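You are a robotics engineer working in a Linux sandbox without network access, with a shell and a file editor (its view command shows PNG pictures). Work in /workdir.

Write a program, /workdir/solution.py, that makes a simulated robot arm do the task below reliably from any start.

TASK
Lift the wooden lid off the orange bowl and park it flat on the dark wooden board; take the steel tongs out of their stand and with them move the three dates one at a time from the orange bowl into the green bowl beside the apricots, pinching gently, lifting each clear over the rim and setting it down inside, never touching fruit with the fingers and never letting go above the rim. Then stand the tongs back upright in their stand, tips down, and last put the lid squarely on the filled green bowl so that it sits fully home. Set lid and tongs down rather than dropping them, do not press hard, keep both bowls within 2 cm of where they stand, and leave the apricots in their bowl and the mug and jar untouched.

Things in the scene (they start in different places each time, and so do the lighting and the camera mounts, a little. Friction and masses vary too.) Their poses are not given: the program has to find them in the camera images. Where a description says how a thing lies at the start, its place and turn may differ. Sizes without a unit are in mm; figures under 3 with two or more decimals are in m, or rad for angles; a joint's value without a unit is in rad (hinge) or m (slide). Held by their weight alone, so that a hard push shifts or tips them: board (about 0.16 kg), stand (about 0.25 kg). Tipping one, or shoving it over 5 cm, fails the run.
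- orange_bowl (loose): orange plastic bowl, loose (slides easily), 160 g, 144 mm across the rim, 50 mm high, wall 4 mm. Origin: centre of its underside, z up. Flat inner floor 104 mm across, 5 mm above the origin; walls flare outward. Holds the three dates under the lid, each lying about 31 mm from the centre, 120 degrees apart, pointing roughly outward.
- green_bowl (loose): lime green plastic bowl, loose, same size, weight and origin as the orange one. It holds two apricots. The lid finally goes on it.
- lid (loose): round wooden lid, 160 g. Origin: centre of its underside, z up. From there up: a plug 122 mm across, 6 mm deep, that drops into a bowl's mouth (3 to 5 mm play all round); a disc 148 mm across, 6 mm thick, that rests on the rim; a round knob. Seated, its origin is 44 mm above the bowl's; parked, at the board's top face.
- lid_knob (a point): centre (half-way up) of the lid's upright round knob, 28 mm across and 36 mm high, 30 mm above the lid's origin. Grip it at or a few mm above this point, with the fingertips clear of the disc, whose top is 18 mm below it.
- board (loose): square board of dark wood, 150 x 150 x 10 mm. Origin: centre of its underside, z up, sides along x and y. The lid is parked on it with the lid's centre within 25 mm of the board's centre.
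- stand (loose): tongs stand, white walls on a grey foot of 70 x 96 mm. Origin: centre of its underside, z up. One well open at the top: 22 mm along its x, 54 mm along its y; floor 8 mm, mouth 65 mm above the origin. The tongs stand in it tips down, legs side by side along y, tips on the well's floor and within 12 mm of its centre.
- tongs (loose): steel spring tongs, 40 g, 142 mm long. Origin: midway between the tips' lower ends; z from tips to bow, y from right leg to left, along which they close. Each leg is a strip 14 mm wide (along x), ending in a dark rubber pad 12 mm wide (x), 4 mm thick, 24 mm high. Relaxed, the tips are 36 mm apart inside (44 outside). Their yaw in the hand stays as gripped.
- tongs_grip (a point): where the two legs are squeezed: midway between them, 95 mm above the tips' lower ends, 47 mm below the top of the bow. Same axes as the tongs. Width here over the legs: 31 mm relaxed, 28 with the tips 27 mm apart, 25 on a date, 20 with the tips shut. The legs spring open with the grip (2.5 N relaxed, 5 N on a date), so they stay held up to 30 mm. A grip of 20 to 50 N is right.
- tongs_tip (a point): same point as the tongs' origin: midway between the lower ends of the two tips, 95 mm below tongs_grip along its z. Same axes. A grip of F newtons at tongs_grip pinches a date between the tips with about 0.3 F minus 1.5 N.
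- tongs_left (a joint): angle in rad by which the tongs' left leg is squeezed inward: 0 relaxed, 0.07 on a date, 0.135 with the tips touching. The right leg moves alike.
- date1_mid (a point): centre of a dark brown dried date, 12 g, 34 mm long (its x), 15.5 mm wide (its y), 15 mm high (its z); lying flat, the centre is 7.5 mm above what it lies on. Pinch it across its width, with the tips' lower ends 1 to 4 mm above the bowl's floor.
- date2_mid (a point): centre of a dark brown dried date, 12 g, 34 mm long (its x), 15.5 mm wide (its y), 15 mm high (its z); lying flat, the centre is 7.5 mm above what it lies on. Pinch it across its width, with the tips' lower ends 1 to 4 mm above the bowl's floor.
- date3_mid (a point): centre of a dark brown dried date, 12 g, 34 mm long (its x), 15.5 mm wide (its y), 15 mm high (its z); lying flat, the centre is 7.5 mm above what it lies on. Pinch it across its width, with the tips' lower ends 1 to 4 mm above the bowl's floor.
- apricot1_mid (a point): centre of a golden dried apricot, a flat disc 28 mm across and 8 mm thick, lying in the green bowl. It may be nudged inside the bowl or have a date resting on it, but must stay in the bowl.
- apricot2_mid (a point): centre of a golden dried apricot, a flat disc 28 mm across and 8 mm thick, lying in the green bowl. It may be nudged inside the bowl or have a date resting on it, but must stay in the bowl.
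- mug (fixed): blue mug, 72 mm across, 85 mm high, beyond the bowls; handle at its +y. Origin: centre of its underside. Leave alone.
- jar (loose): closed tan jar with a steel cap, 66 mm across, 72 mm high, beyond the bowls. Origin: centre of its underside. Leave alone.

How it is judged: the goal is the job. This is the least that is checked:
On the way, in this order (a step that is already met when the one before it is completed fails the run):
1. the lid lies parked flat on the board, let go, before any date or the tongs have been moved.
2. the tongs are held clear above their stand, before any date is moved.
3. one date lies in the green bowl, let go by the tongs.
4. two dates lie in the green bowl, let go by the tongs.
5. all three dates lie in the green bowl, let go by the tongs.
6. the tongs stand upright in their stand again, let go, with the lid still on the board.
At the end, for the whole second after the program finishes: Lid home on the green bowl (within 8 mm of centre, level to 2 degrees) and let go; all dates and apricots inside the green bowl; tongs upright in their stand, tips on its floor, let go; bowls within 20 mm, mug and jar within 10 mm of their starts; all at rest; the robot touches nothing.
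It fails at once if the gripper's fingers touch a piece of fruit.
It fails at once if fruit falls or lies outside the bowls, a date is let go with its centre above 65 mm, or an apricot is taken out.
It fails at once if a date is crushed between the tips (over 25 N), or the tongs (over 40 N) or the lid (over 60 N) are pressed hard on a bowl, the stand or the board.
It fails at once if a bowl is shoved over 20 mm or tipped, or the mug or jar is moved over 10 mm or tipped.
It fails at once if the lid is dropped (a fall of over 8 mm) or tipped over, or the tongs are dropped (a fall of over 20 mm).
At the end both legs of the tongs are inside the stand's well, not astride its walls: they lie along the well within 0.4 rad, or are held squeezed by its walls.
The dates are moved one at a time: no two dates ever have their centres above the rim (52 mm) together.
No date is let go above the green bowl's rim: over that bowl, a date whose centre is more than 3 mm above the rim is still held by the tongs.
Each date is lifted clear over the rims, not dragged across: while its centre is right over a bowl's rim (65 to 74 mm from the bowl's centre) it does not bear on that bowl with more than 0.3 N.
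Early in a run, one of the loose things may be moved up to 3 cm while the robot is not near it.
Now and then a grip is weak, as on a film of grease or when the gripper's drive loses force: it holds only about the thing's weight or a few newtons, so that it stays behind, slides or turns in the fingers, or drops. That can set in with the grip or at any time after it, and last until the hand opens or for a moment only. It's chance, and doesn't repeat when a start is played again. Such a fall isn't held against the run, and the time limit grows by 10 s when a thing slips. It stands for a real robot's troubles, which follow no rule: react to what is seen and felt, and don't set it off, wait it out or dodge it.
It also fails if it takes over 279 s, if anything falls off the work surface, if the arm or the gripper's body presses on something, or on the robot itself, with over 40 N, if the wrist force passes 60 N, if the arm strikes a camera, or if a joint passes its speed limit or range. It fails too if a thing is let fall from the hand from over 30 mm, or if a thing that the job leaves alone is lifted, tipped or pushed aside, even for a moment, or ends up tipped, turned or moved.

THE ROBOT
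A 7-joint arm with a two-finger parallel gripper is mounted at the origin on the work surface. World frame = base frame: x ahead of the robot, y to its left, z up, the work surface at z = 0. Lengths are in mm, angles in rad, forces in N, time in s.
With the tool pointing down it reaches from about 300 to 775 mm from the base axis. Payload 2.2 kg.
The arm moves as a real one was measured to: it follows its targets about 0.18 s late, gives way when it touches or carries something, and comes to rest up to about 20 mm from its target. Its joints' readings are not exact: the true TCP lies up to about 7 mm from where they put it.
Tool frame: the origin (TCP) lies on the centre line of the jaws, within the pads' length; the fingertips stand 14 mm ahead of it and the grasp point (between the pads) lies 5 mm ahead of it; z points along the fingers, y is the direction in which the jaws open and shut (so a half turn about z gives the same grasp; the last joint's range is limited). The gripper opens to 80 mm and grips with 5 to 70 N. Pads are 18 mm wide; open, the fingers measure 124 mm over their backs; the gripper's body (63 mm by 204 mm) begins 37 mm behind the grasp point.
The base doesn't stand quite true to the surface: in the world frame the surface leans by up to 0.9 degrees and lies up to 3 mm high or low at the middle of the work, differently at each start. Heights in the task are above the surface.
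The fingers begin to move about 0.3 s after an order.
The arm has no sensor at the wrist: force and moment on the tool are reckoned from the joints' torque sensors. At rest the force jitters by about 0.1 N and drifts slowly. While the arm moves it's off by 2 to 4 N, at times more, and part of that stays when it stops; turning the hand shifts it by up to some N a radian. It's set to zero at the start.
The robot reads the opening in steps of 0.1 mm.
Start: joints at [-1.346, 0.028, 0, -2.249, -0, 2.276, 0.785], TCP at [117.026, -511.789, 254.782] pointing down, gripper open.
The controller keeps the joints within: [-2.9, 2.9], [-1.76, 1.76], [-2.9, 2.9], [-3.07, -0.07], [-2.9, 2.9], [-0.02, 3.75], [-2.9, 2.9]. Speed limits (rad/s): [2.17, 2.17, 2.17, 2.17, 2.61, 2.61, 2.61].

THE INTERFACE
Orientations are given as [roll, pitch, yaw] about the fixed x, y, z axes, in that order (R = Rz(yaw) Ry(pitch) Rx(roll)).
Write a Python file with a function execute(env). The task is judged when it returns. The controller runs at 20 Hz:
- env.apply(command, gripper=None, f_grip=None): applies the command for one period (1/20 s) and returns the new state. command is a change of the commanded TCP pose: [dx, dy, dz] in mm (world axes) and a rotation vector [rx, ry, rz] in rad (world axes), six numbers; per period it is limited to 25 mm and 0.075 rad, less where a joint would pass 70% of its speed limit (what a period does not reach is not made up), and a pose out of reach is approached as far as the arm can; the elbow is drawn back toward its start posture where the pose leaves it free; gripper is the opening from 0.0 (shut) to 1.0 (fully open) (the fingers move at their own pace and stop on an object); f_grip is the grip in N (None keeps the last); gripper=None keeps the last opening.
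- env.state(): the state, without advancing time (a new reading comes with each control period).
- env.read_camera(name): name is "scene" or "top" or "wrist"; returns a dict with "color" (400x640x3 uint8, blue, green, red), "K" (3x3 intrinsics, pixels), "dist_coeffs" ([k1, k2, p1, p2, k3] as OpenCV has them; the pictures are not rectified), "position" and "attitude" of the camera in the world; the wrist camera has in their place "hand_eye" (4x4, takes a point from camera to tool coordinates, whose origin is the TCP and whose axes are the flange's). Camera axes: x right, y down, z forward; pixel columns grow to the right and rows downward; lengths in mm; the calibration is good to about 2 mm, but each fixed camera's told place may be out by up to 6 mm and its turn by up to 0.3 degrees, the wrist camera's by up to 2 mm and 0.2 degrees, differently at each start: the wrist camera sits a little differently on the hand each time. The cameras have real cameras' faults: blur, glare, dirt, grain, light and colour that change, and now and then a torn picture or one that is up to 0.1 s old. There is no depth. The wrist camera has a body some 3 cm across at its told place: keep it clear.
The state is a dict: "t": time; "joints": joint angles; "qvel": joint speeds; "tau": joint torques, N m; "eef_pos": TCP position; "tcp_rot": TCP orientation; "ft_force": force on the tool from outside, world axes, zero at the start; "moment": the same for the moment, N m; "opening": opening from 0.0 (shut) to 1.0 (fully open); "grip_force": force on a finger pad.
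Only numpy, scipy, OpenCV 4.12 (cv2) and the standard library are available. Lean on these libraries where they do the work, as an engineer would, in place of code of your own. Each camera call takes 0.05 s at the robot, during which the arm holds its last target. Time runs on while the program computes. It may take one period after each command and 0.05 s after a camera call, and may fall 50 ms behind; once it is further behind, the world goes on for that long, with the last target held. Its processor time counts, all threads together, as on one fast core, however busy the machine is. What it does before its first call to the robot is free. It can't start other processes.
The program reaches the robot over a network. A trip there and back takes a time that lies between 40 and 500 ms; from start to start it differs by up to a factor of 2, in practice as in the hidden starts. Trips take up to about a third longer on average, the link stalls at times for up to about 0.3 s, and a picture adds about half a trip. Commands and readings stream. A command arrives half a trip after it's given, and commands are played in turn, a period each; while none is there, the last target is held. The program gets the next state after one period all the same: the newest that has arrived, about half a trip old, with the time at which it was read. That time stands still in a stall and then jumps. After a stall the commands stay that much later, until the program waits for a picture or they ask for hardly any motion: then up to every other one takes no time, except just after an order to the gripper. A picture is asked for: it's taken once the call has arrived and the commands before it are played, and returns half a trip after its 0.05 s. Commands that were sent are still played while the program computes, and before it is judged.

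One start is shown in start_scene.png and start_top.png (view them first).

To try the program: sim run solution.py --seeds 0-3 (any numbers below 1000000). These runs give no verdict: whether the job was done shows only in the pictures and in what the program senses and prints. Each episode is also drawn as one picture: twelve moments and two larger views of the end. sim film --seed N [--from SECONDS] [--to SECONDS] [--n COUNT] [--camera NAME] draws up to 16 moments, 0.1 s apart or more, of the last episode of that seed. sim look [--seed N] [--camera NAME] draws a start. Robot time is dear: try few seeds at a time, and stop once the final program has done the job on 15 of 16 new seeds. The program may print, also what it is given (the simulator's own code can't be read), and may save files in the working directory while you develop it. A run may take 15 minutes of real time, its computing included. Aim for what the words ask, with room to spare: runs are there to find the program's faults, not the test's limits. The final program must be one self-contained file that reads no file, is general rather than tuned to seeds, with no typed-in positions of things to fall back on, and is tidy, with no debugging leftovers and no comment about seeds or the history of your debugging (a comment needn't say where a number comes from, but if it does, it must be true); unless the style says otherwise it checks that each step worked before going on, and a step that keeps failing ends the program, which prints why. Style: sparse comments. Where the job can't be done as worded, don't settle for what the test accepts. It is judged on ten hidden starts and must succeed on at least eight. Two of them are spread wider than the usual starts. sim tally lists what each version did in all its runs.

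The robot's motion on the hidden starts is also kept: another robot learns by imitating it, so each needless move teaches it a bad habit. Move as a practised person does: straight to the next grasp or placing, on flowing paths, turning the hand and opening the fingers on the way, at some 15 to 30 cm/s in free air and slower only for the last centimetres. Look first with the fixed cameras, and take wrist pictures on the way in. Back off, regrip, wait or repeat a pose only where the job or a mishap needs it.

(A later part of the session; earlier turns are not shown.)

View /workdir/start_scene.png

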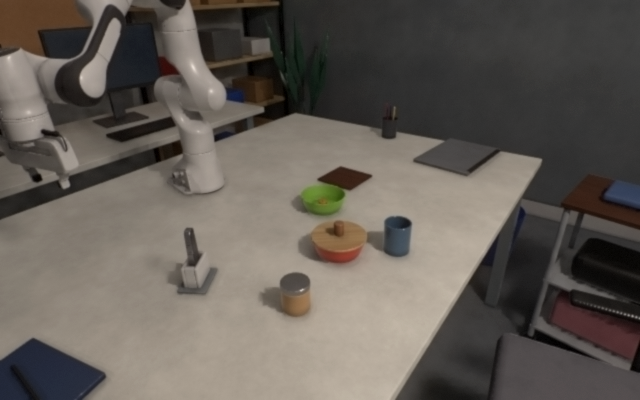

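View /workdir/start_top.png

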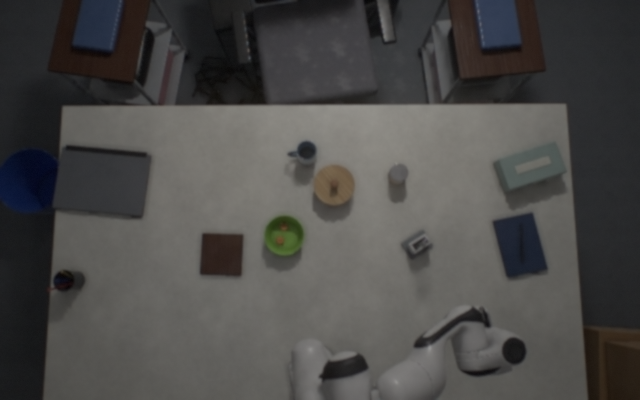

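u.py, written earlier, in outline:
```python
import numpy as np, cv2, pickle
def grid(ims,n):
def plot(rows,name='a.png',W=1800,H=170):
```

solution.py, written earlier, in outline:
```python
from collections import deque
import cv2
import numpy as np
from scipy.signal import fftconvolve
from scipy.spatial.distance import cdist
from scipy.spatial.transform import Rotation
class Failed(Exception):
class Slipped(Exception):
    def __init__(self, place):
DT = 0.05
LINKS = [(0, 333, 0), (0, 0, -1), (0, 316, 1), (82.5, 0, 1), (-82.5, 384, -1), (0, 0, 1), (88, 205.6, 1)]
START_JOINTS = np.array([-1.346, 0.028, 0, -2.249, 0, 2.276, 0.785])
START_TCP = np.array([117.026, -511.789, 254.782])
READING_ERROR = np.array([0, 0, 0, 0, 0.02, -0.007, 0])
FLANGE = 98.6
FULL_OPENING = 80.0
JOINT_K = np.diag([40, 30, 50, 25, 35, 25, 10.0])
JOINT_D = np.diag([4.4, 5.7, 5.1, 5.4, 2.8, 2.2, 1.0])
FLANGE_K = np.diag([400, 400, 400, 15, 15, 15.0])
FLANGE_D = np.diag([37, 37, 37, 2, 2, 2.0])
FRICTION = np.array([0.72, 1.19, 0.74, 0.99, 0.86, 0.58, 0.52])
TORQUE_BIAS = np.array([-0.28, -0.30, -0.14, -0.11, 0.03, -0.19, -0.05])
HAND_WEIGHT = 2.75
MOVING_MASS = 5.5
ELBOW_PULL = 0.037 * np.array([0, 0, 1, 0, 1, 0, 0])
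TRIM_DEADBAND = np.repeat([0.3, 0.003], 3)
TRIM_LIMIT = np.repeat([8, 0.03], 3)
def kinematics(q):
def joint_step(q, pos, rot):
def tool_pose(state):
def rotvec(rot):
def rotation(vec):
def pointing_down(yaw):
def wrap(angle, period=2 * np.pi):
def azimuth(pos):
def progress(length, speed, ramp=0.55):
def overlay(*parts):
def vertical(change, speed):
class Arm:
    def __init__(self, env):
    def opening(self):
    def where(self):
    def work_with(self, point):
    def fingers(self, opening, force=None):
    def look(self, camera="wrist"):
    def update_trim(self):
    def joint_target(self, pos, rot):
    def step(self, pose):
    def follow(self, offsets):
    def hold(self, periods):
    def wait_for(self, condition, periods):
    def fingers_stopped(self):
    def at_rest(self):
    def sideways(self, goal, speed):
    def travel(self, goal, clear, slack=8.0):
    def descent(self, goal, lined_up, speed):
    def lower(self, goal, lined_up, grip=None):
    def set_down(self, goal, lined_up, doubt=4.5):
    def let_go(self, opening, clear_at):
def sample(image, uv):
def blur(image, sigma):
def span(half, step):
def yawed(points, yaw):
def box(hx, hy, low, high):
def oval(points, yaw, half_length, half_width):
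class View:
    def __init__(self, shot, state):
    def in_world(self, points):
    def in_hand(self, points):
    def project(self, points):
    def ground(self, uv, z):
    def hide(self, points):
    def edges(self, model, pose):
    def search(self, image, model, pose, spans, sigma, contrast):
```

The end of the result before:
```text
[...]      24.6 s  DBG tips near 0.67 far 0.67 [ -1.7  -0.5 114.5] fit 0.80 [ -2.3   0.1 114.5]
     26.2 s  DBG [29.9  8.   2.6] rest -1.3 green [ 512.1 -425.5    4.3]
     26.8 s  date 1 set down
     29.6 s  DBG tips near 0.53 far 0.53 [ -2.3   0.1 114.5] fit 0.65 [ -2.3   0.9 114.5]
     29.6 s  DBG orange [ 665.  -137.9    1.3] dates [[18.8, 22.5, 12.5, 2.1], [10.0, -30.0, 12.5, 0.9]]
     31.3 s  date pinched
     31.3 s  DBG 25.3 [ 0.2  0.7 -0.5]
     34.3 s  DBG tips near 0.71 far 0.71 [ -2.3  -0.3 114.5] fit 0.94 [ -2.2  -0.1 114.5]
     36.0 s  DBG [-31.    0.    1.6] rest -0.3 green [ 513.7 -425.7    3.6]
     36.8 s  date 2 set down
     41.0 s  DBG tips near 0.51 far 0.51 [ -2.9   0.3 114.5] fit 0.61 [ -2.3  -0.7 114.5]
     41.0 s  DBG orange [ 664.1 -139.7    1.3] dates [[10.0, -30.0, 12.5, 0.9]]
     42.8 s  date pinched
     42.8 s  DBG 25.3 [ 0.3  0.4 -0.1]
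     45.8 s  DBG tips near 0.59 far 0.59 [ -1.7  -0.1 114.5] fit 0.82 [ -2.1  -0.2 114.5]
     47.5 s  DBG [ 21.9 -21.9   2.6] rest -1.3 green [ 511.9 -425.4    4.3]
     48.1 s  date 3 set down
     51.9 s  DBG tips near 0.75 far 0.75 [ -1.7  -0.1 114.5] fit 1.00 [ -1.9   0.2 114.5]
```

```bash
cd /workdir; cat > chk.py <<'E'
from u import *
from solution import *
import sys
np.set_printoptions(precision=1,suppress=True,linewidth=170)
o=[]
for f in sys.argv[1:]:
    log,pics,_=pickle.load(open(f'd/r_{f}.pkl','rb'));a=View(*pics[0][1:3]);b=View(*pics[-2][1:3])
    print(f,'speed at pics',[round(float(np.linalg.norm(kinematics(p[2]['joints'])[2][:3]@p[2]['qvel'])*1000)) for p in pics[1:-2]])
    d=np.clip(128+(blur(b.image,.7)-blur(a.image,.7))*200,0,255).astype(np.uint8)
    z=lambda im:cv2.resize(im[115:275,190:446],(448,280),interpolation=cv2.INTER_CUBIC)
    w=lambda k:cv2.resize(np.clip(np.maximum(View(*pics[k][1:3]).image,0)**.7*170,0,255).astype(np.uint8),(448,280),interpolation=cv2.INTER_AREA)
    o+=[z(d),w(2),w(-5),w(-1)]
cv2.imwrite('a.png',grid(o,4))
E
python3 chk.py 6612 2885 8918; sim tally | tail -3
```

View /workdir/a.png

```text
6612 speed at pics [43, 14, 9, 2, 5, 1, 1, 4, 2, 1, 18, 7, 6, 1]
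2885 speed at pics [22, 8, 33, 3, 1, 9, 8, 9, 4, 9, 20, 1, 9, 2]
8918 speed at pics [16, 16, 4, 2, 6, 5, 10, 3, 7, 9, 18, 4, 11, 2]
version 5, rec.py: 13 runs, on seeds 0-12; peak wrist force 9 N, highest fall 1 mm, largest shift of a thing to be left alone 4 mm
version 6, rec.py: 3 runs, on seeds 4,6,11; peak wrist force 8 N, highest fall 1 mm, largest shift of a thing to be left alone 0 mm
The program as it stands hasn't run.
```

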